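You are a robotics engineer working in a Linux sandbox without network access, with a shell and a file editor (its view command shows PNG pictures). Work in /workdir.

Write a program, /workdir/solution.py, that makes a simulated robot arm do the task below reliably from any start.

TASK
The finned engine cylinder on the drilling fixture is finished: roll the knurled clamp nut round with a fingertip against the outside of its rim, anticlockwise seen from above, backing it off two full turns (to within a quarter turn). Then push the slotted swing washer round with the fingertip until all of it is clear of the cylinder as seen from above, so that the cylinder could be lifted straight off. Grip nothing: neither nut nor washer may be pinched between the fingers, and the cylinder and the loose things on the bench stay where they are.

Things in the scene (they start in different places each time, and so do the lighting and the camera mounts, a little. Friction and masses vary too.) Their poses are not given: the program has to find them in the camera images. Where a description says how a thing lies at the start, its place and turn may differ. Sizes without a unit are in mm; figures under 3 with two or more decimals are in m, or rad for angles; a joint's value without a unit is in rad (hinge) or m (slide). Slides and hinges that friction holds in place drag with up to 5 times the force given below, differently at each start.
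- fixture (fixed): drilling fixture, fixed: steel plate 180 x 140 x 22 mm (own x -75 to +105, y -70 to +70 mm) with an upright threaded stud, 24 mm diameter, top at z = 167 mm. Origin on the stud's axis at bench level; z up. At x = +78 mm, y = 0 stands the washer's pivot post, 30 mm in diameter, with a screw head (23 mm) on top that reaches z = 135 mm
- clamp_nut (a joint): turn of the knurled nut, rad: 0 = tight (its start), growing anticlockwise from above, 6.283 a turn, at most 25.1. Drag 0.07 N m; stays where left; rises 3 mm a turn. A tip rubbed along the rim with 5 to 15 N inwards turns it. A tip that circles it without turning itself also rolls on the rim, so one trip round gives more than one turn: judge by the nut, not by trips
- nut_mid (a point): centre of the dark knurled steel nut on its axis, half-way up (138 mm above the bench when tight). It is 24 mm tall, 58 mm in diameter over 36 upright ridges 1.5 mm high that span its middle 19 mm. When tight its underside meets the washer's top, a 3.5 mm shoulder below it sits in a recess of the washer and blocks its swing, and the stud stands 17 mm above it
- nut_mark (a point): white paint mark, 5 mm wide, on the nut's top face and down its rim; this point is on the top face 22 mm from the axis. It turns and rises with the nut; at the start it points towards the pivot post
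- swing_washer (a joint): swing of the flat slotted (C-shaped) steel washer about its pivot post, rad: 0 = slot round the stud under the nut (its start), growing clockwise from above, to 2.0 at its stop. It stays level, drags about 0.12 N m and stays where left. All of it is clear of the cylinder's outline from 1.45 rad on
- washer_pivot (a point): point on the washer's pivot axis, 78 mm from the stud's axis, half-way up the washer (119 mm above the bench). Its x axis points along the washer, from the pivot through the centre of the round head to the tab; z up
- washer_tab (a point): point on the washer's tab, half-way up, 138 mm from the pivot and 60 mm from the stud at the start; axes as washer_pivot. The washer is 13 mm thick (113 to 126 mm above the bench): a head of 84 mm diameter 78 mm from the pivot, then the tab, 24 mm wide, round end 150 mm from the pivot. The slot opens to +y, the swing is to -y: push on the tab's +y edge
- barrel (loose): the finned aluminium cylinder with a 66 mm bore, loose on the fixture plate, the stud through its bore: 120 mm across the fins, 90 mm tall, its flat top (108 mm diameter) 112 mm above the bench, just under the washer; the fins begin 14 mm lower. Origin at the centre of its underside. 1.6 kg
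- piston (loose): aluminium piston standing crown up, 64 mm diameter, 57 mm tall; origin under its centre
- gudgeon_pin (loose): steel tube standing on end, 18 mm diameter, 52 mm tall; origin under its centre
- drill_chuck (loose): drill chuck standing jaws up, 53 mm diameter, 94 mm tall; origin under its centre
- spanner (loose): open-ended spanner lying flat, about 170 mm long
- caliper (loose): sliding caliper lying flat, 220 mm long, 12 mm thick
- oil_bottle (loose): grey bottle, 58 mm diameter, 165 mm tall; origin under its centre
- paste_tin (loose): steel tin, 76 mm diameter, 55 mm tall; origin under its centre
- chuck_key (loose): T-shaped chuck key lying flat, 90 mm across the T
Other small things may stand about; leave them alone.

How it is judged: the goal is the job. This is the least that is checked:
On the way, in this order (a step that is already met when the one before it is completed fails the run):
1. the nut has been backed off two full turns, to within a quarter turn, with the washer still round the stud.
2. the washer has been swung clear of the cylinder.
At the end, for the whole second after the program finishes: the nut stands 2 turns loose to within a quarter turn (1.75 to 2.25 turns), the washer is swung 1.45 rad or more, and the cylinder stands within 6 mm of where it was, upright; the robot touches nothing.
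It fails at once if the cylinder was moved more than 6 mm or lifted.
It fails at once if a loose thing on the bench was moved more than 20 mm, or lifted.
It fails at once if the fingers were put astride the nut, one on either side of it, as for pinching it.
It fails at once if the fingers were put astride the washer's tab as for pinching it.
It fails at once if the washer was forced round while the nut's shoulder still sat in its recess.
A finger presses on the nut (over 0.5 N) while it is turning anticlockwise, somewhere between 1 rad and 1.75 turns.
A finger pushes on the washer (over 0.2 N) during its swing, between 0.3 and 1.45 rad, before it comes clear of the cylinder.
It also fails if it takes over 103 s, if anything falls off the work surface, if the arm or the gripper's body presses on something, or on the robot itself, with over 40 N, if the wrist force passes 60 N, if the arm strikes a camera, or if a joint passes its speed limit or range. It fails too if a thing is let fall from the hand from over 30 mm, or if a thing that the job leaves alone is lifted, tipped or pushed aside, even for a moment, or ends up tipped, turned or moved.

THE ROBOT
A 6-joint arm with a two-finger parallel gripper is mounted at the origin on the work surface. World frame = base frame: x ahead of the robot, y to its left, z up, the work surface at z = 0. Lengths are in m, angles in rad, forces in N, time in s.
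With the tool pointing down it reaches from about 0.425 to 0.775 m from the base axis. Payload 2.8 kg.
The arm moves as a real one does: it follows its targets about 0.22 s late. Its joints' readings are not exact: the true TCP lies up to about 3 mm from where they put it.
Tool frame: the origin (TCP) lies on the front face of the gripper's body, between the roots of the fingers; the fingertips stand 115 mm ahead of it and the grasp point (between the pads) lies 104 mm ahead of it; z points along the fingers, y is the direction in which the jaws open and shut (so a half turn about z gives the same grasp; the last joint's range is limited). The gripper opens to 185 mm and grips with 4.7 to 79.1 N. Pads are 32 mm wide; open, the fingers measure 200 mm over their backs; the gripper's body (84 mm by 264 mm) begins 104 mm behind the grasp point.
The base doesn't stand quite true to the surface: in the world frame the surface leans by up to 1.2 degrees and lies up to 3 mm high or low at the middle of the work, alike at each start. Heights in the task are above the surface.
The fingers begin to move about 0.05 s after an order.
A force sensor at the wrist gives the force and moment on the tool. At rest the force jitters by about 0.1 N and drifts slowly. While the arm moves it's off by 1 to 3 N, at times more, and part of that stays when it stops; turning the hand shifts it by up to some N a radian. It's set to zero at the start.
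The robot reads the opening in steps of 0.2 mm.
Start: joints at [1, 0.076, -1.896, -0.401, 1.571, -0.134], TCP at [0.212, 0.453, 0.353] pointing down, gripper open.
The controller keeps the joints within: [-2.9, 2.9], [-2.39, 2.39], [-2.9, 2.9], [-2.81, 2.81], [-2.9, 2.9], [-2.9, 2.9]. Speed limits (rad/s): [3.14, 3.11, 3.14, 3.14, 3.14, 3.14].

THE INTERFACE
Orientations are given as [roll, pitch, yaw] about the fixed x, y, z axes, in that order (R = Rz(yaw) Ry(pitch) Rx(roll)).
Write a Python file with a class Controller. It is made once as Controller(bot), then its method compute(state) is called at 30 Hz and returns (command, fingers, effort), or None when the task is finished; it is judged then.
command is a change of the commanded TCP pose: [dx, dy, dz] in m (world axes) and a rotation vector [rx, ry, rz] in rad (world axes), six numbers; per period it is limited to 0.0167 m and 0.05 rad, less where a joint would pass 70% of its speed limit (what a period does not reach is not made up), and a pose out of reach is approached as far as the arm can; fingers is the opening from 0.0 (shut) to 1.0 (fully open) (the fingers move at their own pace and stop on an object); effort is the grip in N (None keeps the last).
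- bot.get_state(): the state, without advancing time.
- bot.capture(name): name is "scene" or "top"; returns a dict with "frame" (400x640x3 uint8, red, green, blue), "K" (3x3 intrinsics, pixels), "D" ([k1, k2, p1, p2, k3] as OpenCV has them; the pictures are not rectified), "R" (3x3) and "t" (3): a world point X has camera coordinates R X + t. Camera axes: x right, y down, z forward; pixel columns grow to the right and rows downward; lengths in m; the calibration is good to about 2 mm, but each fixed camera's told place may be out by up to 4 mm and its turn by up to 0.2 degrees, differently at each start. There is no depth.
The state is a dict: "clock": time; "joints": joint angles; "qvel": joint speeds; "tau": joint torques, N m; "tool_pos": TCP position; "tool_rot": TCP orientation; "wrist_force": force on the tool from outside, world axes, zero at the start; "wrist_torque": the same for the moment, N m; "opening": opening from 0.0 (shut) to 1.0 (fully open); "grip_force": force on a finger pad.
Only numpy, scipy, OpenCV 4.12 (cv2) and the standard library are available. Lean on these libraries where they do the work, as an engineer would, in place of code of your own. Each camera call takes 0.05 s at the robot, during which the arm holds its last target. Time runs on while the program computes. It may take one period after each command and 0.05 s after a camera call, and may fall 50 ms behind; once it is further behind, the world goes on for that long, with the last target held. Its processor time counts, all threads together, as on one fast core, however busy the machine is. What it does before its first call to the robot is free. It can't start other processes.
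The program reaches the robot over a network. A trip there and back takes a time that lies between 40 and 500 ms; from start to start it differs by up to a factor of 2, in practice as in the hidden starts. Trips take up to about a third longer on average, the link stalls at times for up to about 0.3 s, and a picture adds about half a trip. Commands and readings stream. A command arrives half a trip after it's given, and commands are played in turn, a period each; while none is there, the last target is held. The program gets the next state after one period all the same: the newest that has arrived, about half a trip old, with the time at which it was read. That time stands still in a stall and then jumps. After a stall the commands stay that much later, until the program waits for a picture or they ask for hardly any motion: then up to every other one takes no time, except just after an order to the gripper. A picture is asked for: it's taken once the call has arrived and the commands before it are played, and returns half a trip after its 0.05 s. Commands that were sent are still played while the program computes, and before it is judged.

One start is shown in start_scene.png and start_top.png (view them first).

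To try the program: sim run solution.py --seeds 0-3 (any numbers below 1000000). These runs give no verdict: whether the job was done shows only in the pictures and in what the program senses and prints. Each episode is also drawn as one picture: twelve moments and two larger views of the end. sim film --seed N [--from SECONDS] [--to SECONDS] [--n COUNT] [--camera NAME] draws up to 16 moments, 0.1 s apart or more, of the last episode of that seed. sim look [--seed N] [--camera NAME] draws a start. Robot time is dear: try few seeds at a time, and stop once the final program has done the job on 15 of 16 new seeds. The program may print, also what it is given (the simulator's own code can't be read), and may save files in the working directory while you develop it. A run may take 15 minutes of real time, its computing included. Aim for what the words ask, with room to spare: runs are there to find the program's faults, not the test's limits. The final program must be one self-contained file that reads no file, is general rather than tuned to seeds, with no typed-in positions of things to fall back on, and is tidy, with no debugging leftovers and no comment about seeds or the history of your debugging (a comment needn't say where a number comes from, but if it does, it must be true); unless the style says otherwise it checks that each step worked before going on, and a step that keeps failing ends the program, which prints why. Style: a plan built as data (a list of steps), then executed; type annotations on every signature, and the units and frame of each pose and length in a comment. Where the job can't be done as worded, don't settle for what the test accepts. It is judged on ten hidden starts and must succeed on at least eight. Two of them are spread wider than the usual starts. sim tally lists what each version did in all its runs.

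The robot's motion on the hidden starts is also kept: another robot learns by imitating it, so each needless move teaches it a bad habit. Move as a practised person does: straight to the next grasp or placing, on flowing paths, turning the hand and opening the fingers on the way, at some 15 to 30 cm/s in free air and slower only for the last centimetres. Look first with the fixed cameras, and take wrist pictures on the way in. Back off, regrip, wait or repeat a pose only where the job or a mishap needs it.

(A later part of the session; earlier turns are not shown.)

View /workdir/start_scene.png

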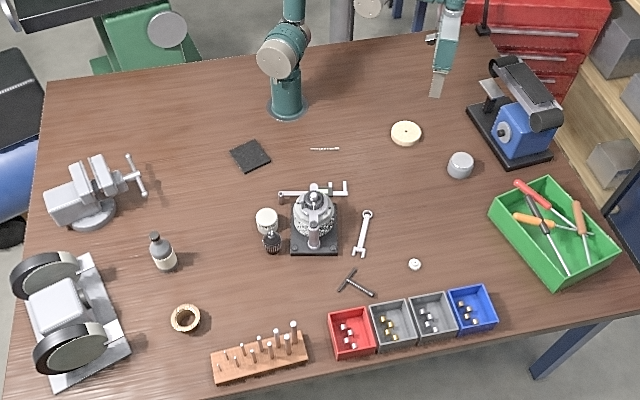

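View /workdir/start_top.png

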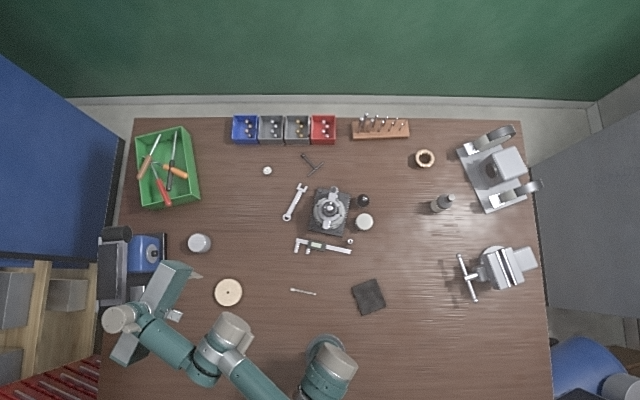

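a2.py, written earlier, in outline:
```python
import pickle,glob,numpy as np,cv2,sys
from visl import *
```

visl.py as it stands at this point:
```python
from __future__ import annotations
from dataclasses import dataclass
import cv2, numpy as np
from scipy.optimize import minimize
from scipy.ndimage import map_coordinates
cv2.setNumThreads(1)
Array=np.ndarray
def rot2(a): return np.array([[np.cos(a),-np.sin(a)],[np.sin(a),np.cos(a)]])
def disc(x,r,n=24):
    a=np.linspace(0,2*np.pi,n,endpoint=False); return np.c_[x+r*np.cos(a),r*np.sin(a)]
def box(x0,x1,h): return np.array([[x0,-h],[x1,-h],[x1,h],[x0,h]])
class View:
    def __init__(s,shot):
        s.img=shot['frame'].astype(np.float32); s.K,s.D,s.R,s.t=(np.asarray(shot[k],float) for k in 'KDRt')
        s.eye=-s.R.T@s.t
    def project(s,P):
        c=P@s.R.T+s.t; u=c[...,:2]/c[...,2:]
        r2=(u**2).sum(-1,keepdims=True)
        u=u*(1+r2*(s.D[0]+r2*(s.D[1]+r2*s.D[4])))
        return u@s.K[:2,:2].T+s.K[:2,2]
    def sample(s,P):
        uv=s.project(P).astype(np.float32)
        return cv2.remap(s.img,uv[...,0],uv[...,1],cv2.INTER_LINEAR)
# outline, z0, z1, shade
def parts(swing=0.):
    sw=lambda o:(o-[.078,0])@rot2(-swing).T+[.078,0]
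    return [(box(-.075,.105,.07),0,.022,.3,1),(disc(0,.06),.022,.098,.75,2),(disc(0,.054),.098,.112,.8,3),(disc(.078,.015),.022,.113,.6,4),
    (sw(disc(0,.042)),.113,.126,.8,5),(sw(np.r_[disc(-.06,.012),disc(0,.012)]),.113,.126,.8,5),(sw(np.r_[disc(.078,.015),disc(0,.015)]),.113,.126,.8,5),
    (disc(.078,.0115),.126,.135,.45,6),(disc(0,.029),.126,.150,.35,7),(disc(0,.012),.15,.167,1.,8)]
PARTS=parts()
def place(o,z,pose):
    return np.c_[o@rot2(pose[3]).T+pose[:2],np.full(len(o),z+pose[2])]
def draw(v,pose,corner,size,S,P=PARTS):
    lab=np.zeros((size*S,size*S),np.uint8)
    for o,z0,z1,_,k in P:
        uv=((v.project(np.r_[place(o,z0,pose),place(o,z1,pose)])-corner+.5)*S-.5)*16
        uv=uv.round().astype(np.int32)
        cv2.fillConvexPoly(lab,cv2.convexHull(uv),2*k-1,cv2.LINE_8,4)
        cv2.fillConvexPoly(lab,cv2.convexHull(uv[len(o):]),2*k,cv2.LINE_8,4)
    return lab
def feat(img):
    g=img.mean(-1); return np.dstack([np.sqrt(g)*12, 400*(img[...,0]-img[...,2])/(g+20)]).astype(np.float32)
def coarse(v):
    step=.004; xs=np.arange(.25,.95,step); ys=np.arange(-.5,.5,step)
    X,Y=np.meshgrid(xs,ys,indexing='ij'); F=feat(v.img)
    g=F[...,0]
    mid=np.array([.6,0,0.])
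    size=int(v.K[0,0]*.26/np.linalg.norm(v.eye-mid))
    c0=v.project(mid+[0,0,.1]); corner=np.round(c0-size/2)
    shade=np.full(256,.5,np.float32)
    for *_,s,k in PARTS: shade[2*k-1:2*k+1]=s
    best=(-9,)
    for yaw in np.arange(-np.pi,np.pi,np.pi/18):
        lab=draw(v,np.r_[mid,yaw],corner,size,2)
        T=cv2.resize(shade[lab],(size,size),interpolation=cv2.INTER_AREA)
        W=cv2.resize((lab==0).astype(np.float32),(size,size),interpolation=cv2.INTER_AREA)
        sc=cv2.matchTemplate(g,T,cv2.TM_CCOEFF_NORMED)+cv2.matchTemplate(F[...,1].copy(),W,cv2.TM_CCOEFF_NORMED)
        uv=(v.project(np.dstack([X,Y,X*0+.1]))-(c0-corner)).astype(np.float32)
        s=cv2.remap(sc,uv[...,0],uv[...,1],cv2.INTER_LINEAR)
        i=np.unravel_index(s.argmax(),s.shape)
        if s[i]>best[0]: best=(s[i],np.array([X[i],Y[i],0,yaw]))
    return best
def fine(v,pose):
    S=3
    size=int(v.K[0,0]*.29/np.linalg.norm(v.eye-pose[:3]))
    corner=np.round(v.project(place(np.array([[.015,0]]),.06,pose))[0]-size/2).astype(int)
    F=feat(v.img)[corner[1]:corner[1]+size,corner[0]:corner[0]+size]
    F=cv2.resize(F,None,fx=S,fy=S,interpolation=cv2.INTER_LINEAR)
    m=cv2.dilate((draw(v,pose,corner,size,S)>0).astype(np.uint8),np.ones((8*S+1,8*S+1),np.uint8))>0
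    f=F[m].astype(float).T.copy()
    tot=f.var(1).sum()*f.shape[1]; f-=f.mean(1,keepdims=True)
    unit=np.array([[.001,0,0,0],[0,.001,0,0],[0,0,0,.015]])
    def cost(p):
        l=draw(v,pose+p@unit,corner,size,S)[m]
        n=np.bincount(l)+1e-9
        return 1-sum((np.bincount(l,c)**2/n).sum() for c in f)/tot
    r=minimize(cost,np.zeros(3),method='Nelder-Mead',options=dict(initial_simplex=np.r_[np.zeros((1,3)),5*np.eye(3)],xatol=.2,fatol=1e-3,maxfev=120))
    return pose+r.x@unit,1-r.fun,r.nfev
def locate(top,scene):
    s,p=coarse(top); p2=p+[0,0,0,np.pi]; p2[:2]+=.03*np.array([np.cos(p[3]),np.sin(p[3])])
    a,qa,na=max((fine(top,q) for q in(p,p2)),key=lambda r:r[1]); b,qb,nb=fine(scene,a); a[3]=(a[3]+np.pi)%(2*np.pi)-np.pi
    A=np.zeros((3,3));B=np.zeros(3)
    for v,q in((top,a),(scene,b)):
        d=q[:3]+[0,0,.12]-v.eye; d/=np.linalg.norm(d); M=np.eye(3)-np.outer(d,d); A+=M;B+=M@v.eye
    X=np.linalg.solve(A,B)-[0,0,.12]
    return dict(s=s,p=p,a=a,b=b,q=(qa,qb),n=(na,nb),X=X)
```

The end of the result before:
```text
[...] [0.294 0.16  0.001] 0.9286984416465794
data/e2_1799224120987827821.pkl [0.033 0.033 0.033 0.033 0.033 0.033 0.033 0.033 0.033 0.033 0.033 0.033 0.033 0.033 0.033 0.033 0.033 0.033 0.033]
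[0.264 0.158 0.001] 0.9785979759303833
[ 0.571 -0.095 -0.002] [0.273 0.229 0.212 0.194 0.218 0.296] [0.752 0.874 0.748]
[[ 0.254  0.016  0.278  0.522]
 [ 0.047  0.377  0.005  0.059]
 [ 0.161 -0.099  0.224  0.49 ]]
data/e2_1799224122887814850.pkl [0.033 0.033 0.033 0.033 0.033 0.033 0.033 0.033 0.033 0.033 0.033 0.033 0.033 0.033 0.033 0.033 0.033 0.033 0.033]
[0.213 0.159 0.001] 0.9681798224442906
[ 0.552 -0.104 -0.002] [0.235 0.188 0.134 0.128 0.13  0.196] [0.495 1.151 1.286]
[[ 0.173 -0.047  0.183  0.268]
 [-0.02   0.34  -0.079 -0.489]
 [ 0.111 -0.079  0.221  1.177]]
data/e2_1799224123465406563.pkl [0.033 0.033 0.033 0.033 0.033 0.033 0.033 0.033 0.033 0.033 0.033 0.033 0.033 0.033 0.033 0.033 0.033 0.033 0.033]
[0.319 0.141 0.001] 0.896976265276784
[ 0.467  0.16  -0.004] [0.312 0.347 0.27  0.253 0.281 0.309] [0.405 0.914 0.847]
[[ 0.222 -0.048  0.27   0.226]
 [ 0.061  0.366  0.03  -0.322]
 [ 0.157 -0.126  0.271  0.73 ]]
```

```bash
cd /workdir; cat > a5.py <<'E'
exec(open('a4.py').read().split('for f in')[0])
from a2 import plot
import sys
out=[]
for f in sorted(glob.glob('data/e2_*'))[-3:]:
    d=pickle.load(open(f,'rb'));A=d['log'];g=lambda k,L:np.array([l[k] for l in L])
    br=[i for i,l in enumerate(A) if l['tag']=='roll'][0];bs=[br]+[p['i'] for p in d['pics'] if p['tag']=='roll']+[[i for i,l in enumerate(A) if l['tag']=='roll'][-1]]
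    c=A[bs[-1]]['c'];R=np.eye(3);R[:2,:2]=rot2(np.arctan2(c[1],c[0]))
    def r2(p,ret=False):
        D=[];F=[];V=[]
        for k,(a,b) in enumerate(zip(bs,bs[1:])):
            L=A[a:b];t=np.arange(b-a)/30;ck=g('clock',L);t=t+np.median(ck-t)
            tt,y=filt(t,g('cmd',L)-[0,0,.115],.16,0);y=np.array([np.interp(ck-p[k],tt,c) for c in y.T]).T
            D.append(((g('mt',L)-y)@R*1e3)[14:]);F.append(((g('wrist_force',L)-L[0]['f0'])@R)[14:]);V.append(g('qvel',L)[14:])
        D=np.vstack(D);F=np.vstack(F);V=np.vstack(V);X=np.c_[F,np.tanh(V[:,:4]/.004),np.ones(len(F))];w=np.linalg.lstsq(X,D,rcond=None)[0]
        return (w.T,D,F,V,D-X@w) if ret else (D-X@w).ravel()
    s2=least_squares(r2,[.25]*(len(bs)-1),diff_step=1e-2,loss='soft_l1',f_scale=.3);print(c,s2.x,s2.fun.reshape(-1,3).std(0));w,D,F,V,r=r2(s2.x,True);print(w)
    C=np.array([[.22,0,.187],[0,.3,0],[.187,0,.21]]);E=D-F@C
    out.append(plot([(E[:,0]*5,(0,0,255)),(E[:,2]*5,(0,160,0)),(V[:,1]*100,(255,0,0)),(V[:,2]*100,(255,200,0)),(V[:,3]*100,(255,0,255)),(F[:,0]/2,(0,0,0))],Hh=450,lim=(-20,20)))
    for l in A[bs[1]-5:bs[1]+14]: print('%.3f'%l['clock'],l['cmd']*1e3,l['mt']*1e3,l['fn'].round(1)) if len(out)==1 else 0
cv2.imwrite('p.png',np.vstack(out))
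E
python3 a5.py
```

View /workdir/p.png

```text
[ 0.571 -0.095 -0.002] [0.282 0.191 0.218 0.184 0.215 0.24 ] [0.495 0.657 0.639]
[[ 0.224  0.019  0.207  0.419  0.183 -0.869  0.621  0.546]
 [-0.019  0.182 -0.021 -0.546 -0.523 -0.345 -0.572  0.304]
 [ 0.203 -0.058  0.237 -0.296  0.334 -0.28   0.755  0.484]]
16.042 [530.46  -85.911 255.261] [532.249 -71.702 135.795] 23.9
16.075 [530.381 -86.758 255.372] [531.838 -72.301 135.798] 25.6
16.108 [530.351 -87.614 255.457] [531.438 -72.92  135.801] 26.7
16.142 [530.327 -88.47  255.487] [531.054 -73.579 135.805] 28.4
16.175 [530.357 -89.328 255.513] [530.698 -74.235 135.815] 28.2
16.208 [530.392 -90.2   255.541] [527.497 -81.529 135.704] 30.9
16.542 [530.26  -91.373 255.569] [527.316 -82.113 135.705] 51.3
16.575 [530.183 -92.489 255.596] [527.112 -82.807 135.706] 51.9
16.608 [530.133 -93.577 255.622] [526.894 -83.592 135.713] 52.8
16.642 [530.094 -94.646 255.647] [526.706 -84.359 135.73 ] 53.6
16.675 [530.064 -95.699 255.671] [526.542 -85.085 135.745] 53.2
16.708 [530.04  -96.736 255.694] [526.4   -85.775 135.758] 52.8
16.742 [530.021 -97.767 255.716] [526.266 -86.478 135.77 ] 52.3
16.775 [530.005 -98.795 255.738] [526.124 -87.288 135.792] 51.6
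16.808 [529.987 -99.822 255.759] [525.968 -88.248 135.821] 50.5
16.842 [ 529.962 -100.856  255.78 ] [525.806 -89.335 135.863] 47.4
16.875 [ 529.928 -101.891  255.8  ] [525.661 -90.454 135.914] 43.8
16.908 [ 529.882 -102.927  255.817] [525.547 -91.502 135.967] 39.0
16.942 [ 529.831 -103.936  255.831] [525.455 -92.482 136.024] 33.7
[ 0.552 -0.104 -0.002] [0.215 0.169 0.132 0.102 0.11  0.176] [0.425 0.652 0.69 ]
[[ 0.163 -0.031  0.141  0.371  0.146 -0.593  0.374  0.336]
 [-0.138  0.152 -0.063  0.691 -0.45  -0.547 -1.535 -0.397]
 [ 0.228  0.122  0.231 -1.241  0.344  1.073  1.221  1.024]]
[ 0.467  0.16  -0.004] [0.268 0.293 0.247 0.198 0.247 0.257] [0.354 0.557 0.664]
[[ 0.196 -0.028  0.211  0.352  0.268 -0.598  0.038  0.271]
 [-0.039  0.142 -0.015 -0.273 -0.825 -0.643 -0.7   -0.062]
 [ 0.169  0.032  0.211 -0.085  1.474 -0.301  0.448  0.521]]
```

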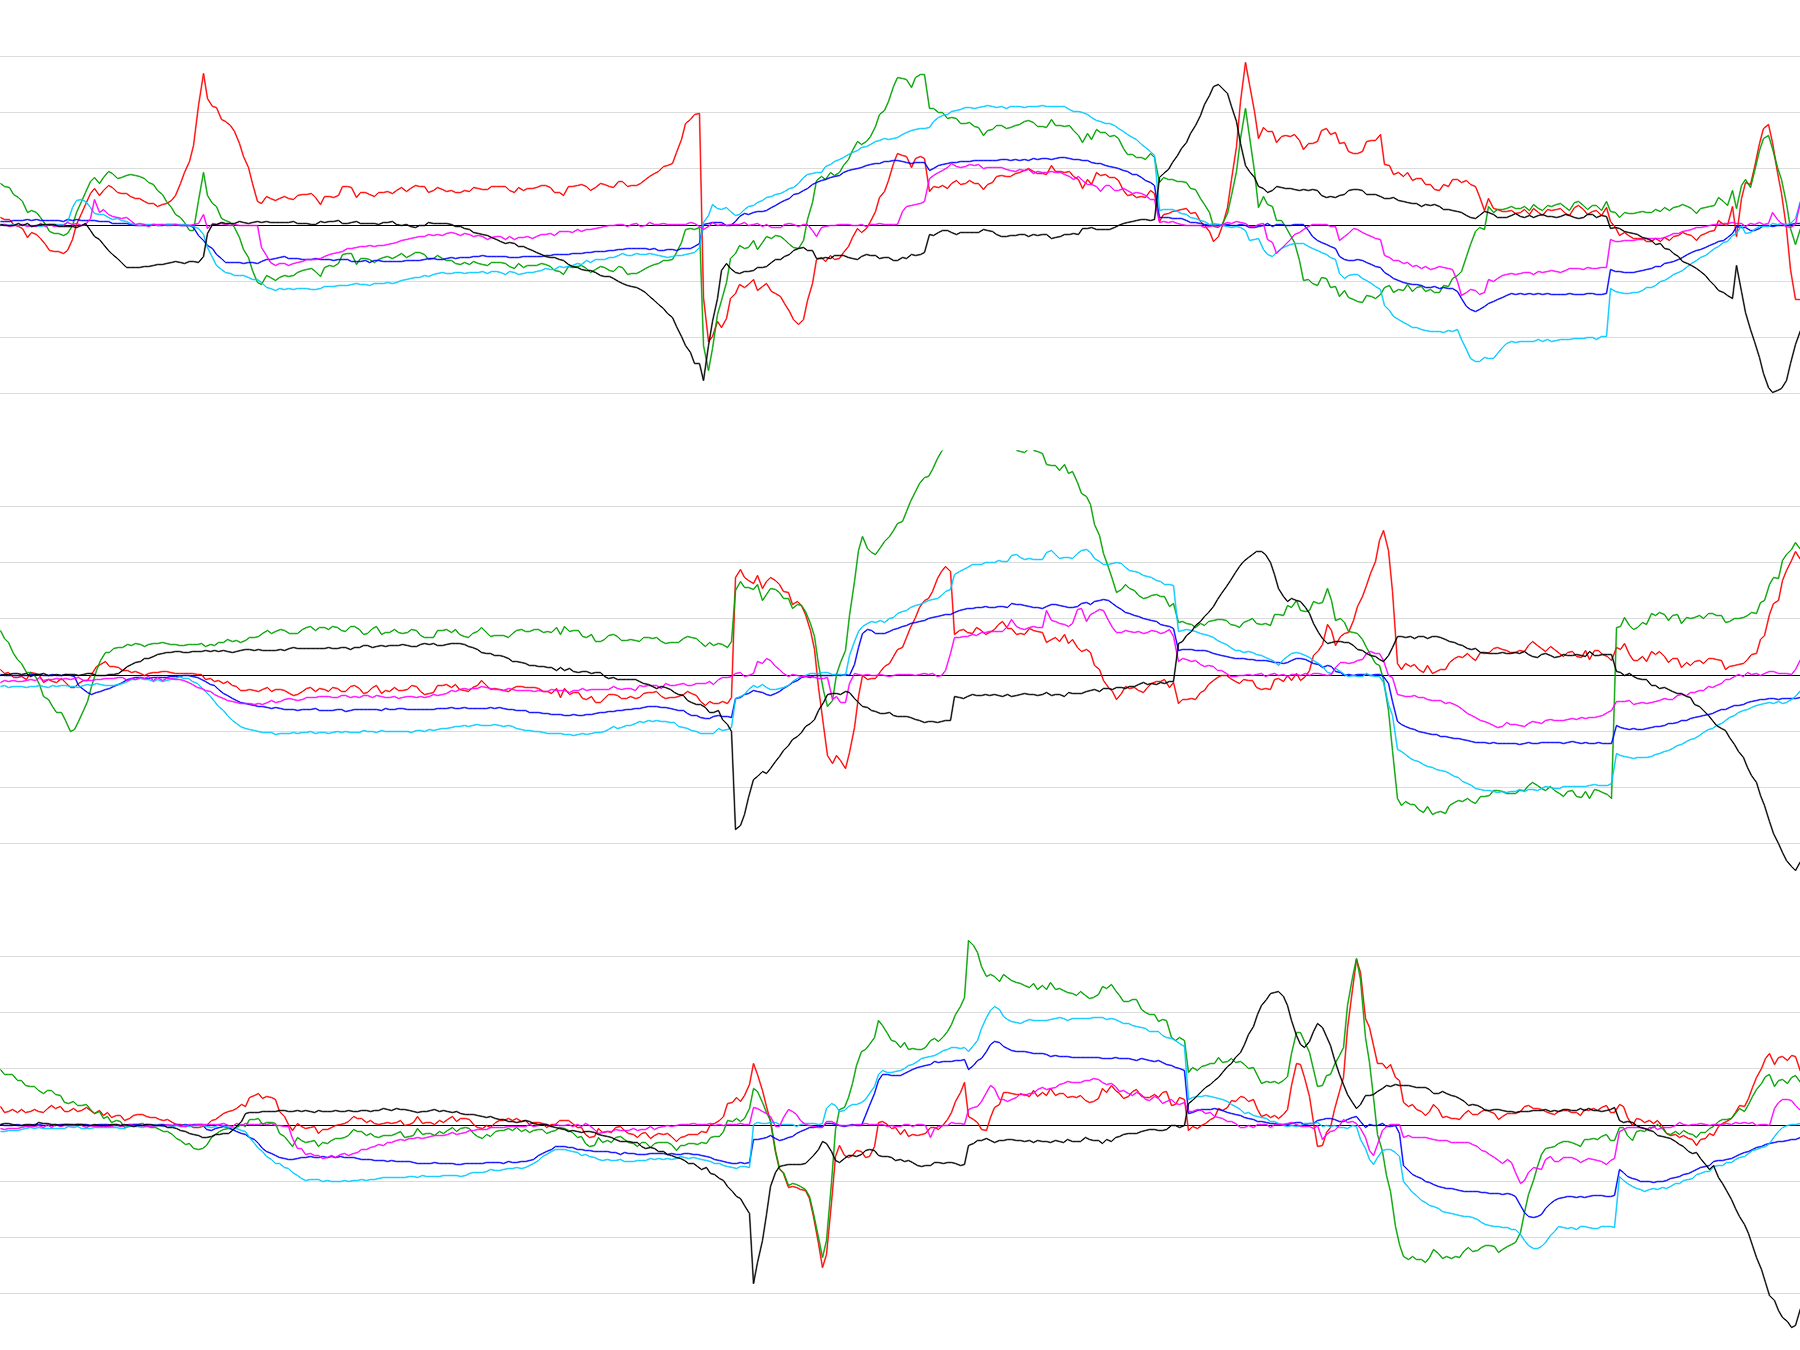

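```bash
cd /workdir; cat > solution.py <<'E'
"""Back a knurled clamp nut off two turns with a fingertip, then swing the washer clear.

The fixture is found by fitting a model of it to both fixed cameras. The shut fingers then
circle the nut under force control, without turning, so that the nut rolls on them, and
afterwards push the washer's tab round its pivot.

Units: m, rad, N, s. Frames (z is up in all of them):
  world    the robot's base frame.
  fixture  origin on the stud's axis at bench level, x towards the washer's pivot post.
  roll     the same origin, x pointing away from the robot's base.
"tip" is the middle of the shut fingers' end face. The hand always points down; its "yaw" is
the world heading of the fingers' 32 mm width.
"""
from __future__ import annotations

from collections import deque
from dataclasses import dataclass, replace
from typing import Any, Callable, Iterator

import cv2
import numpy as np
from scipy.interpolate import BPoly
from scipy.ndimage import gaussian_filter1d, median_filter
from scipy.optimize import minimize
from scipy.spatial.transform import Rotation

Array = np.ndarray
Target = tuple[Array, float]  # tip position (world, m) and hand yaw (rad) for one period
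Motion = Iterator[Target]

TURN = 2 * np.pi
PERIOD = 1 / 30  # s
UP = np.array([0.0, 0.0, 1.0])

# The cell.
BENCH_PLANE = np.array([0.006, -0.0057, -0.006])  # bench z = [x, y, 1] @ this (world, m)
FINGER_LENGTH = 0.115  # m, TCP to tip
FINGER_HALF_THICKNESS = 0.008  # m, of both fingers together
GRIP = 40.0  # N, keeps the fingers shut
COMPLIANCE = 1e-3 * np.array([[0.21, 0.0, 0.19],  # m/N, give of the tip, roll frame
                              [0.0, 0.26, 0.0],
                              [0.19, 0.0, 0.22]])

# The fixture (fixture frame, m).
PIVOT = np.array([0.078, 0.0])
TAB_HALF_WIDTH = 0.012
NUT_RADIUS = 0.029
NUT_TOP = 0.150  # when tight
NUT_PITCH = 0.003  # rise per turn

# Rolling the nut.
NUT_GOAL = 2 * TURN
NUT_TOLERANCE = 0.1 * TURN
ROLL_RADIUS = 0.0286  # m of tip travel per rad of the nut
ROLL_HEIGHT = 0.137  # m, tip above the bench while the nut is tight
ROLL_START = 0.008  # m along the track
STAND_OFF = 0.011  # m outside the track, where the approach slows down
PRESS = 10.0  # N inwards, unless the nut's drag calls for more
TOUCH = 2.5  # N, counts as contact
FORCE_GAIN = 1.6  # 1/s
FORCE_LIMIT = 45.0  # N, any step gives up here

# Swinging the washer.
SWING_GOAL = 1.73
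SWING_ENOUGH = 1.53
PUSH_RADIUS = 0.144  # m, tip from the pivot, along the washer
PUSH_HEIGHT = 0.1185  # m, tip above the bench
PUSH_GAP = 0.008  # m between finger and tab before the push
PUSH_LIMIT = 16.0  # N, more means that the washer is blocked


class Mishap(Exception):
    """Something happened after which it is not safe to go on."""


# ---------------------------------------------------------------- geometry

def rot_z(angle: float) -> Array:
    """Matrix of a turn about z (rad)."""
    return Rotation.from_rotvec(angle * UP).as_matrix()


def wrap(angle: float | Array) -> float | Array:
    """The same angle within +-pi."""
    return (angle + np.pi) % TURN - np.pi


def on_bench(xy: Array) -> Array:
    """The point of the bench's surface at xy (world, m)."""
    return np.r_[xy, BENCH_PLANE @ np.r_[xy, 1.0]]


@dataclass(frozen=True)
class Frame:
    """An upright frame."""
    origin: Array  # world, m
    yaw: float  # rad, world heading of its x axis

    def to_world(self, points: Array) -> Array:
        """Points (m) from this frame to the world."""
        return np.asarray(points) @ rot_z(self.yaw).T + self.origin

    def from_world(self, points: Array) -> Array:
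        """Points (m) from the world to this frame."""
        return (points - self.origin) @ rot_z(self.yaw)


def swung(points: Array, swing: float) -> Array:
    """Where xy points of the shut washer (fixture frame, m) lie after a swing (rad)."""
    return (points - PIVOT) @ rot_z(swing)[:2, :2] + PIVOT


class Track:
    """The tip's path round the nut with the fingers against the rim (roll frame, m).

    It is a rounded rectangle, since the fingers are oblong. Its corners are rounder than the
    nut because the fingers' edges sink between the ridges. Distance along it runs
    anticlockwise from the middle of its +y side.
    """
    HALF_FLATS = np.array([0.0123, 0.0045, 0.0])
    CORNER_RADIUS = 0.0325

    def __init__(self) -> None:
        angles = (np.arange(1, 5)[:, None] + np.linspace(0, 1, 40)).ravel() * np.pi / 2
        angles = np.r_[np.pi / 2, angles, np.pi / 2]
        corners = np.repeat([[-1, 1, 0], [-1, -1, 0], [1, -1, 0], [1, 1, 0]], 40, axis=0)
        corners = np.vstack([[0, 1, 0], corners, [0, 1, 0]]) * self.HALF_FLATS
        normals = np.c_[np.cos(angles), np.sin(angles), np.zeros_like(angles)]
        points = corners + self.CORNER_RADIUS * normals
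        knots = np.r_[0, np.cumsum(np.linalg.norm(np.diff(points, axis=0), axis=1))]
        self.length = float(knots[-1])
        self.point = interp1d(knots, points, axis=0)
        self.normal = interp1d(knots, normals, axis=0)
        self.grid = np.arange(0, self.length, 1e-4)
        self.grid_points = self.point(self.grid)

    def at(self, distance: float) -> tuple[Array, Array]:
        """Point (m) and outward normal at a distance (m) along the track."""
        return self.point(distance % self.length), self.normal(distance % self.length)

    def nearest(self, point: Array, near: float) -> float:
        """Distance (m) along the track closest to a point, on the same lap as `near`."""
        best = self.grid[np.linalg.norm((self.grid_points - point)[:, :2], axis=1).argmin()]
        return best + self.length * round((near - best) / self.length)


# ---------------------------------------------------------------- seeing

@dataclass(frozen=True)
class Part:
    """An upright convex prism of the fixture's model (fixture frame, m)."""
    outline: Array  # xy corners
    bottom: float
    top: float
    shade: float  # rough brightness, 0 to 1
    label: int  # parts of one label look alike


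def discs(radius: float, *centres: float) -> Array:
    """Points on circles whose centres lie on the x axis (m)."""
    angles = np.linspace(0, TURN, 24, endpoint=False)
    return np.vstack([np.c_[x + radius * np.cos(angles), radius * np.sin(angles)] for x in centres])


def washer_outlines(swing: float) -> list[Array]:
    """Head, tab and arm of the washer at a swing (rad); xy in the fixture frame, m."""
    shut = discs(0.042, 0.0), discs(TAB_HALF_WIDTH, -0.06, 0.0), discs(0.015, 0.0, PIVOT[0])
    return [swung(outline, swing) for outline in shut]


PLATE = np.array([[-0.075, -0.07], [0.105, -0.07], [0.105, 0.07], [-0.075, 0.07]])
MODEL = [  # bottom up, which is the order of drawing
    Part(PLATE, 0.0, 0.022, 0.3, 1),
    Part(discs(0.060, 0.0), 0.022, 0.098, 0.75, 2),  # fins
    Part(discs(0.054, 0.0), 0.098, 0.112, 0.8, 3),  # cylinder's top
    Part(discs(0.015, PIVOT[0]), 0.022, 0.113, 0.6, 4),  # post
    *(Part(outline, 0.113, 0.126, 0.8, 5) for outline in washer_outlines(0.0)),
    Part(discs(0.0115, PIVOT[0]), 0.126, 0.135, 0.45, 6),  # screw head
    Part(discs(NUT_RADIUS, 0.0), 0.126, NUT_TOP, 0.35, 7),
    Part(discs(0.012, 0.0), NUT_TOP, 0.167, 1.0, 8),  # stud
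]


def at_height(xy: Array, z: float | Array) -> Array:
    """xy points (m) given a height (m)."""
    return np.concatenate([xy, np.broadcast_to(z, xy.shape[:-1])[..., None]], axis=-1)


class View:
    """One picture with its calibration."""

    def __init__(self, shot: dict[str, Any]) -> None:
        self.K, self.D, self.R, self.t = (np.asarray(shot[key], float) for key in "KDRt")
        self.eye = -self.R.T @ self.t  # world, m
        rgb = shot["frame"].astype(np.float32)
        self.grey = rgb.mean(axis=2)
        self.lightness = 12 * np.sqrt(self.grey)
        self.redness = 400 * (rgb[..., 0] - rgb[..., 2]) / (self.grey + 20)  # wood, not metal

    def project(self, points: Array) -> Array:
        """Pixel positions of world points (m)."""
        pixels, _ = cv2.projectPoints(points.reshape(-1, 3), cv2.Rodrigues(self.R)[0], self.t,
                                      self.K, self.D)
        return pixels.reshape(*points.shape[:-1], 2)

    def window(self, middle: Array, width: float) -> tuple[Array, int]:
        """Corner and size (pixels) of a square `width` m across round a world point (m)."""
        size = int(self.K[0, 0] * width / np.linalg.norm(self.eye - middle))
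        return np.round(self.project(middle) - size / 2), size

    def draw(self, fixture: Frame, corner: Array, size: int, zoom: int) -> Array:
        """The model in a window: 0 off it, 2 * label on top faces, one less on sides."""
        faces = np.zeros((size * zoom, size * zoom), np.uint8)
        prisms = [at_height(p.outline, z) for p in MODEL for z in (p.bottom, p.top)]
        pixels = (self.project(fixture.to_world(np.vstack(prisms))) - corner + 0.5) * zoom - 0.5
        rings = np.split(np.round(16 * pixels).astype(np.int32),
                         np.cumsum([len(prism) for prism in prisms])[:-1])
        for part, low, high in zip(MODEL, rings[::2], rings[1::2]):
            cv2.fillConvexPoly(faces, cv2.convexHull(np.vstack([low, high])), 2 * part.label - 1,
                               shift=4)
            cv2.fillConvexPoly(faces, cv2.convexHull(high), 2 * part.label, shift=4)
        return faces


def sample(image: Array, pixels: Array) -> Array:
    """An image's values at a 2-d array of pixel positions."""
    return cv2.remap(image, pixels.astype(np.float32), None, cv2.INTER_LINEAR)


def search_fixture(view: View) -> Frame:
    """Rough pose of the fixture, by template matching over the arm's reach."""
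    xy = np.stack(np.meshgrid(np.arange(0.3, 0.9, 0.005), np.arange(-0.5, 0.5, 0.005)), axis=-1)
    middle = on_bench(xy.mean(axis=(0, 1)))
    corner, size = view.window(middle + 0.1 * UP, 0.26)
    pixels = view.project(at_height(xy, 0.1)) - view.project(middle + 0.1 * UP) + corner
    shades = np.full(256, 0.5, np.float32)
    for part in MODEL:
        shades[2 * part.label - 1:2 * part.label + 1] = part.shade
    matches = []
    for yaw in np.linspace(-np.pi, np.pi, 36, endpoint=False):
        faces = view.draw(Frame(middle, yaw), corner, size, 2)
        pairs = (view.lightness, shades[faces]), (view.redness, (faces == 0).astype(np.float32))
        scores = sample(sum(
            cv2.matchTemplate(image, cv2.resize(drawn, (size, size), interpolation=cv2.INTER_AREA),
                              cv2.TM_CCOEFF_NORMED) for image, drawn in pairs), pixels)
        matches.append((scores.max(), Frame(on_bench(xy.reshape(-1, 2)[scores.argmax()]), yaw)))
    return max(matches, key=lambda match: match[0])[1]


def fit_fixture(view: View, guess: Frame) -> tuple[float, Frame]:
    """Share of the picture's variance that the model's faces explain, and the best pose."""
    zoom = 3
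    corner, size = view.window(guess.to_world([0.015, 0.0, 0.06]), 0.29)
    near = cv2.dilate(view.draw(guess, corner, size, zoom), np.ones((8 * zoom + 1,) * 2)) > 0
    pixels = (np.indices(near.shape)[::-1].transpose(1, 2, 0) + 0.5) / zoom - 0.5 + corner
    values = np.array([sample(image, pixels)[near] for image in (view.lightness, view.redness)],
                      float)
    values -= values.mean(axis=1, keepdims=True)
    values /= np.linalg.norm(values)

    def moved(change: Array) -> Frame:
        return Frame(on_bench(guess.origin[:2] + 0.001 * change[:2]),
                     wrap(guess.yaw + 0.015 * change[2]))

    def cost(change: Array) -> float:
        faces = view.draw(moved(change), corner, size, zoom)[near]
        areas = np.maximum(np.bincount(faces), 1)
        return -sum((np.bincount(faces, channel) ** 2 / areas).sum() for channel in values)

    best = minimize(cost, np.zeros(3), method="Nelder-Mead", options={
        "initial_simplex": np.vstack([np.zeros(3), 5 * np.eye(3)]),
        "xatol": 0.2, "fatol": 1e-3, "maxfev": 120})
    return -best.fun, moved(best.x)

#MARK#

# ---------------------------------------------------------------- moving

class Hand:
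    """The commanded tip pose and the latest readings."""

    def __init__(self, state: dict[str, Any]) -> None:
        self.tcp = np.array(state["tool_pos"], float)  # commanded, world, m
        self.attitude = Rotation.from_euler("xyz", state["tool_rot"])  # commanded
        self.target = self.tcp - FINGER_LENGTH * UP  # commanded tip, world, m
        self.yaw = float(state["tool_rot"][2])  # commanded, rad
        self.forces: deque[Array] = deque(maxlen=5)  # world, N
        self.bias = np.zeros(3)  # world, N
        self.clock = -np.inf
        self.read(state)

    def read(self, state: dict[str, Any]) -> None:
        """Take in a state; it is not fresh while the link stalls."""
        self.fresh = state["clock"] > self.clock
        self.clock = state["clock"]
        self.opening = state["opening"]
        fingers = Rotation.from_euler("xyz", state["tool_rot"]).apply(FINGER_LENGTH * UP)
        self.tip = state["tool_pos"] + fingers  # measured, world, m
        self.forces.append(np.array(state["wrist_force"], float))

    @property
    def force(self) -> Array:
        """Force on the hand from outside (world, N)."""
        return self.forces[-1] - self.bias

    def tare(self) -> None:
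        """Take the present force as zero."""
        self.bias = np.mean(self.forces, axis=0)

    def command(self, tip: Array, yaw: float) -> Array:
        """The change of TCP pose that leads to a tip position (world, m) and yaw (rad)."""
        move = tip + FINGER_LENGTH * UP - self.tcp
        turn = (Rotation.from_euler("xyz", [np.pi, 0, yaw]) * self.attitude.inv()).as_rotvec()
        move *= 0.016 / max(np.linalg.norm(move), 0.016)
        turn *= 0.045 / max(np.linalg.norm(turn), 0.045)
        self.tcp = self.tcp + move
        self.attitude = Rotation.from_rotvec(turn) * self.attitude
        self.target, self.yaw = tip, yaw
        return np.r_[move, turn]

    def curve(self, controls: list[Array], yaw: float, speed: float,
              end_speed: float = 0.0) -> Motion:
        """Move the tip along a Bezier curve (control points: world, m), turning on the way."""
        points = BPoly(np.array([self.target, *controls])[:, None], [0, 1])(np.linspace(0, 1, 100))
        knots = np.r_[0, np.cumsum(np.linalg.norm(np.diff(points, axis=0), axis=1))]
        path, first_yaw = interp1d(knots, points, axis=0), self.yaw
        for done in progress(knots[-1], speed, end_speed):
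            share = min(done / (0.9 * knots[-1]), 1.0)
            yield path(done), first_yaw + (yaw - first_yaw) * share ** 2 * (3 - 2 * share)


def progress(length: float, speed: float, end_speed: float = 0.0,
             acceleration: float = 0.4) -> Iterator[float]:
    """Distance covered (m), period by period, on a move that speeds up and slows down."""
    done = now = 0.0
    while done < length:
        braking = np.sqrt(end_speed ** 2 + 1.5 * acceleration * (length - done))
        now = min(now + acceleration * PERIOD, speed, braking)
        done = min(done + now * PERIOD, length)
        yield done


class Roller:
    """Rolls the nut, and learns by touch where its axis is and how far it has turned."""

    def __init__(self, hand: Hand, axis: Array) -> None:
        self.hand = hand
        self.track = Track()
        self.frame = Frame(axis, float(np.arctan2(axis[1], axis[0])))  # the roll frame
        self.spread = np.diag([0.004, 0.004, 0.0]) ** 2  # m^2, covariance of its origin
        self.aim = ROLL_START  # m along the track, commanded
        self.reached = ROLL_START  # m along the track, measured
        self.nut_turn = 0.0  # rad
        self.pressed = 0.0  # N, between finger and rim
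        self.drag = 0.0  # N, along the track
        self.trim = np.zeros(2)  # m outwards and upwards, from the force loop

    def beside(self, gap: float, lift: float = 0.0) -> Array:
        """Tip position (world, m) `gap` m outside the track and `lift` m above it."""
        point, normal = self.track.at(self.aim)
        height = ROLL_HEIGHT + NUT_PITCH * self.nut_turn / TURN + lift
        return self.frame.to_world(point + gap * normal + height * UP)

    @property
    def press(self) -> float:
        """Inward force wanted (N)."""
        return float(np.clip(1.6 * abs(self.drag), PRESS, 20.0))

    def feel(self, rolling: bool) -> None:
        """Update the estimates and the force loop from the newest reading."""
        if not self.hand.fresh:
            return
        tip = self.frame.from_world(self.hand.tip)
        force = self.hand.force @ rot_z(self.frame.yaw)
        reached = self.track.nearest(tip, self.reached)
        point, normal = self.track.at(reached)
        gap = (tip - point) @ normal
        self.pressed = force @ normal
        shift = np.zeros(3)
        if self.pressed > TOUCH:  # Kalman update: the tip is on the track
            self.spread += np.diag([4e-5, 4e-5, 0.0]) ** 2
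            gain = self.spread @ normal / (normal @ self.spread @ normal + 0.0015 ** 2)
            self.spread -= np.outer(gain, normal @ self.spread)
            shift = gain * gap
        elif gap < 0 and not rolling:  # the rim is further in than it looked
            shift = 0.3 * gap * normal
        self.frame = replace(self.frame, origin=self.frame.to_world(shift))
        if rolling:
            if self.pressed > TOUCH:
                self.nut_turn += (reached - self.reached) / ROLL_RADIUS
                self.drag += 0.05 * (force @ np.cross(normal, UP) - self.drag)
            error = (self.pressed - self.press) * normal + force[2] * UP
            relief = FORCE_GAIN * PERIOD * COMPLIANCE @ error
            self.trim = np.clip(self.trim + [relief @ normal, relief[2]], -0.004, 0.004)
        self.reached = self.track.nearest(tip - shift, reached)

    def pressing(self, gap: float = 0.0) -> Target:
        """The target that presses on the rim, allowing for the arm's give; `gap` m short of it."""
        _, normal = self.track.at(self.aim)
        give = COMPLIANCE @ (self.press * normal + self.drag * np.cross(normal, UP))
        tip = self.beside(gap + self.trim[0], self.trim[1]) - rot_z(self.frame.yaw) @ give
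        return tip, self.frame.yaw

    def close_in(self) -> Motion:
        """Creep from the stand-off until the finger presses on the rim."""
        gap = STAND_OFF + COMPLIANCE[1, 1] * PRESS
        for _ in range(round(4.0 / PERIOD)):
            if gap > STAND_OFF - 0.002:
                self.hand.tare()
            self.feel(rolling=False)
            if self.pressed > 0.5 * PRESS:
                return
            gap = max(gap - 0.013 * PERIOD, 0.0) if self.pressed <= TOUCH else 0.0
            yield self.pressing(gap)

    def roll_to(self, goal: float) -> Motion:
        """Circle the nut until it has turned to `goal` (rad) by the tip's travel."""
        direction, speed = np.sign(goal - self.nut_turn), 0.0
        for _ in range(round(35.0 / PERIOD)):
            self.feel(rolling=True)
            left = direction * ((goal - self.nut_turn) * ROLL_RADIUS - (self.aim - self.reached))
            if left < 0.0005:
                return
            # The arm is stiff towards its base, so go gently wherever the push points that way.
            _, normal = self.track.at(self.aim)
            wanted = 0.038 - 0.022 * normal[0] ** 2
            if np.trace(self.spread) > 0.0008 ** 2:
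                wanted = 0.016
            excess = self.pressed - self.press
            wanted *= np.interp(excess, [-8, -4, 5, 14], [0.3, 1, 1, 0.15]) if self.hand.fresh else 0.5
            wanted = min(wanted, np.sqrt(0.1 * left))
            speed += np.clip(wanted - speed, -0.12 * PERIOD, 0.05 * PERIOD)
            self.aim += direction * speed * PERIOD
            yield self.pressing()
        raise Mishap("the finger does not get round the nut")

#JOB#
E
sed -i 's/import BPoly/import BPoly, interp1d/' solution.py; cp solution.py head.py
cat > e3_.py <<'E'
import pickle,time
class Controller:
    def __init__(s,bot):
        s.bot=bot;s.log=[];s.pics=[];s.first={n:bot.capture(n) for n in('top','scene')}
        top,sc=View(s.first['top']),View(s.first['scene'])
        g=search_fixture(top);g2=Frame(g.to_world([.03,0,0]),g.yaw+np.pi)
        q,s.a=max((fit_fixture(top,x) for x in(g,g2)),key=lambda r:r[0]);q,s.b=fit_fixture(sc,s.a)
        s.hand=Hand(bot.get_state());s.r=Roller(s.hand,.6*s.a.origin+.4*s.b.origin);s.g=s.run();s.tag=''
    def pic(s,n='scene'): s.pics.append(dict(s.bot.capture(n),name=n,tag=s.tag,turn=s.r.nut_turn))
    def run(s):
        h,r=s.hand,s.r;c0=r.frame.origin
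        yield from h.curve([r.beside(.06,.1),r.beside(.03,.02),r.beside(STAND_OFF)],r.frame.yaw,.28,.013)
        s.tag='in';yield from r.close_in()
        s.tag='roll';yield from r.roll_to(1.7*TURN);s.pic();yield from r.roll_to(NUT_GOAL)
        s.tag='end'
        for i in range(6): r.feel(True); yield r.pressing()
        s.pic();print('dc',(r.frame.origin-c0)*1e3,(r.frame.origin-s.a.origin)*1e3,(r.frame.origin-s.b.origin)*1e3,r.frame.origin,r.nut_turn/TURN,r.drag)
        fx=Frame(r.frame.origin,(s.a.yaw+s.b.yaw)/2)
        P=lambda a,gap,z:fx.to_world(at_height(swung(PIVOT-[PUSH_RADIUS,.02+gap],a),z))
        s.tag='to';yield from h.curve([r.beside(.02),P(0,.012,.15),P(0,.008,PUSH_HEIGHT)],fx.yaw,.12)
        s.tag='push'
        for d in progress(PUSH_RADIUS*SWING_GOAL+.008,.14,0,.12):
            a=(d-.008)/PUSH_RADIUS;yield P(max(a,0),max(0,.008-d),PUSH_HEIGHT),fx.yaw-max(a,0)
        s.tag='up';yield from h.curve([P(SWING_GOAL,.015,.125),P(SWING_GOAL,.03,.17)],h.yaw,.15)
        for i in range(6): yield h.target,h.yaw
        s.pic();s.pic('top')
    def compute(s,st):
        s.hand.read(st);r=s.r
        try: t=next(s.g)
        except StopIteration:
            fn=f'/workdir/data/e3_{time.time_ns()}.pkl';print(fn)
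            pickle.dump(dict(log=s.log,pics=s.pics,first=s.first,a=(s.a.origin,s.a.yaw),b=(s.b.origin,s.b.yaw)),open(fn,'wb'));return None
        s.log.append(dict(st,tag=s.tag,cmd=t[0],tip=s.hand.tip,F=s.hand.force,fn=r.pressed,drag=r.drag,trim=r.trim.copy(),c=r.frame.origin,yaw=r.frame.yaw,aim=r.aim,reached=r.reached,turn=r.nut_turn))
        return s.hand.command(*t),0.,GRIP
E
cat head.py e3_.py > e3.py; sim run e3.py --seeds 3-5
cat > a6.py <<'E'
import pickle,glob,numpy as np,cv2,sys
from a2 import plot
from head import *
out=[];pic=[];T=Track()
for f in sorted(glob.glob('data/e3_*'))[-int(sys.argv[1]):]:
    d=pickle.load(open(f,'rb'));L=[l for l in d['log'] if l['tag'] in('in','roll','end')];g=lambda k:np.array([l[k] for l in L])
    print(f,g('clock')[[0,-1]],'Fmax',{t:round(max(np.linalg.norm(l['F']) for l in d['log'] if l['tag']==t),1) for t in dict.fromkeys(l['tag'] for l in d['log'])});c=g('c')
    out.append(plot([(g('fn'),(0,0,255)),(g('drag'),(255,0,0)),(g('F')[:,2],(0,160,0)),((c-c[-1])[:,0]*3e3,(0,200,255)),(g('trim')[:,0]*3e3,(255,0,255)),(g('trim')[:,1]*3e3,(0,0,0)),([T.at(x)[1][0]*10+20 for x in g('reached')],(150,150,150))]))
    r=[]
    for p in [d['first']['scene']]+d['pics']:
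        v=View(p);fx=Frame(*d['a' if p.get('name')=='top' else 'b']);u=v.project(fx.origin+[0,0,.14]).astype(int); h=22 if p.get('tag')!='up' else 70
        im=cv2.resize(p['frame'][u[1]-h:u[1]+h,u[0]-h:u[0]+h,::-1],(360,360),interpolation=cv2.INTER_CUBIC)
        if h==22:
            a=p.get('turn',0);cv2.putText(im,'%.2f'%(a/2/np.pi),(5,25),0,.8,(0,255,255),2)
            w=(v.project(fx.to_world([np.cos(a)*.029,np.sin(a)*.029,.15+a*.00048]))-u+h+.5)*360/2/h;cv2.circle(im,tuple(w.astype(int)),3,(0,0,255),-1)
        r.append(im)
    pic.append(np.hstack((r+[r[0]*0]*5)[:5]))
cv2.imwrite('p.png',np.vstack(out));cv2.imwrite('c.png',np.vstack(pic))
E
python3 a6.py 3
```

View /workdir/p.png

View /workdir/c.png

```text
seed 3: ran (30.78 s, 0.32 s of it while the program computed)
  peaks (forces smoothed over 0.04 s; joint_speed as a share of its limit): {'wrist_N': 23.02, 'joint_speed': 0.39}
  printed:
    dc [-3.82263173  1.27821427  0.        ] [-4.28467088e+00  1.44626870e+00 -3.73014520e-03] [-3.12957299  1.02613262  0.00559522] [ 0.57010821 -0.09496901 -0.00200781] 1.974910951337581 3.067640019333176
    /workdir/data/e3_1799224404720748313.pkl
seed 4: ran (29.99 s, 0.38 s of it while the program computed)
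  peaks (forces smoothed over 0.04 s; joint_speed as a share of its limit): {'wrist_N': 18.44, 'joint_speed': 0.36}
  printed:
    dc [ 2.95112412 -0.88810872  0.        ] [-1.07006453 -1.88036886 -0.01847125] [8.98290708 0.60028147 0.02770687] [ 0.54348151 -0.0506161  -0.00247337] 1.9743544655225718 3.0801360569817695
    /workdir/data/e3_1799224406848805615.pkl
seed 5: ran (30.37 s, 0.35 s of it while the program computed)
  peaks (forces smoothed over 0.04 s; joint_speed as a share of its limit): {'wrist_N': 27.73, 'joint_speed': 0.36}
  printed:
    dc [-0.56381019  0.85207381  0.        ] [-1.58434524e+00 -4.37240270e-01  1.22588000e-03] [ 9.66992378e-01  2.78604494e+00 -1.83882001e-03] [ 0.50053449  0.11934716 -0.00366883] 1.9665636641124777 3.164118450937953
    /workdir/data/e3_1799224405299249206.pkl
seed 3 drawn, picture: /workdir/pics/film_23_3.png
seed 4 drawn, picture: /workdir/pics/film_23_4.png
seed 5 drawn, picture: /workdir/pics/film_23_5.png
3 run
data/e3_1799224404720748313.pkl [ 3.8667 23.7   ] Fmax {'': np.float64(3.1), 'in': np.float64(3.3), 'roll': np.float64(23.7), 'end': np.float64(10.4), 'to': np.float64(8.8), 'push': np.float64(4.1), 'up': np.float64(2.2)}
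data/e3_1799224405299249206.pkl [ 3.2083 22.9083] Fmax {'': np.float64(2.3), 'in': np.float64(5.1), 'roll': np.float64(27.5), 'end': np.float64(12.2), 'to': np.float64(12.1), 'push': np.float64(4.9), 'up': np.float64(2.7)}
data/e3_1799224406848805615.pkl [ 3.6667 22.8083] Fmax {'': np.float64(3.4), 'in': np.float64(2.1), 'roll': np.float64(19.1), 'end': np.float64(10.5), 'to': np.float64(9.4), 'push': np.float64(5.8), 'up': np.float64(4.3)}
```

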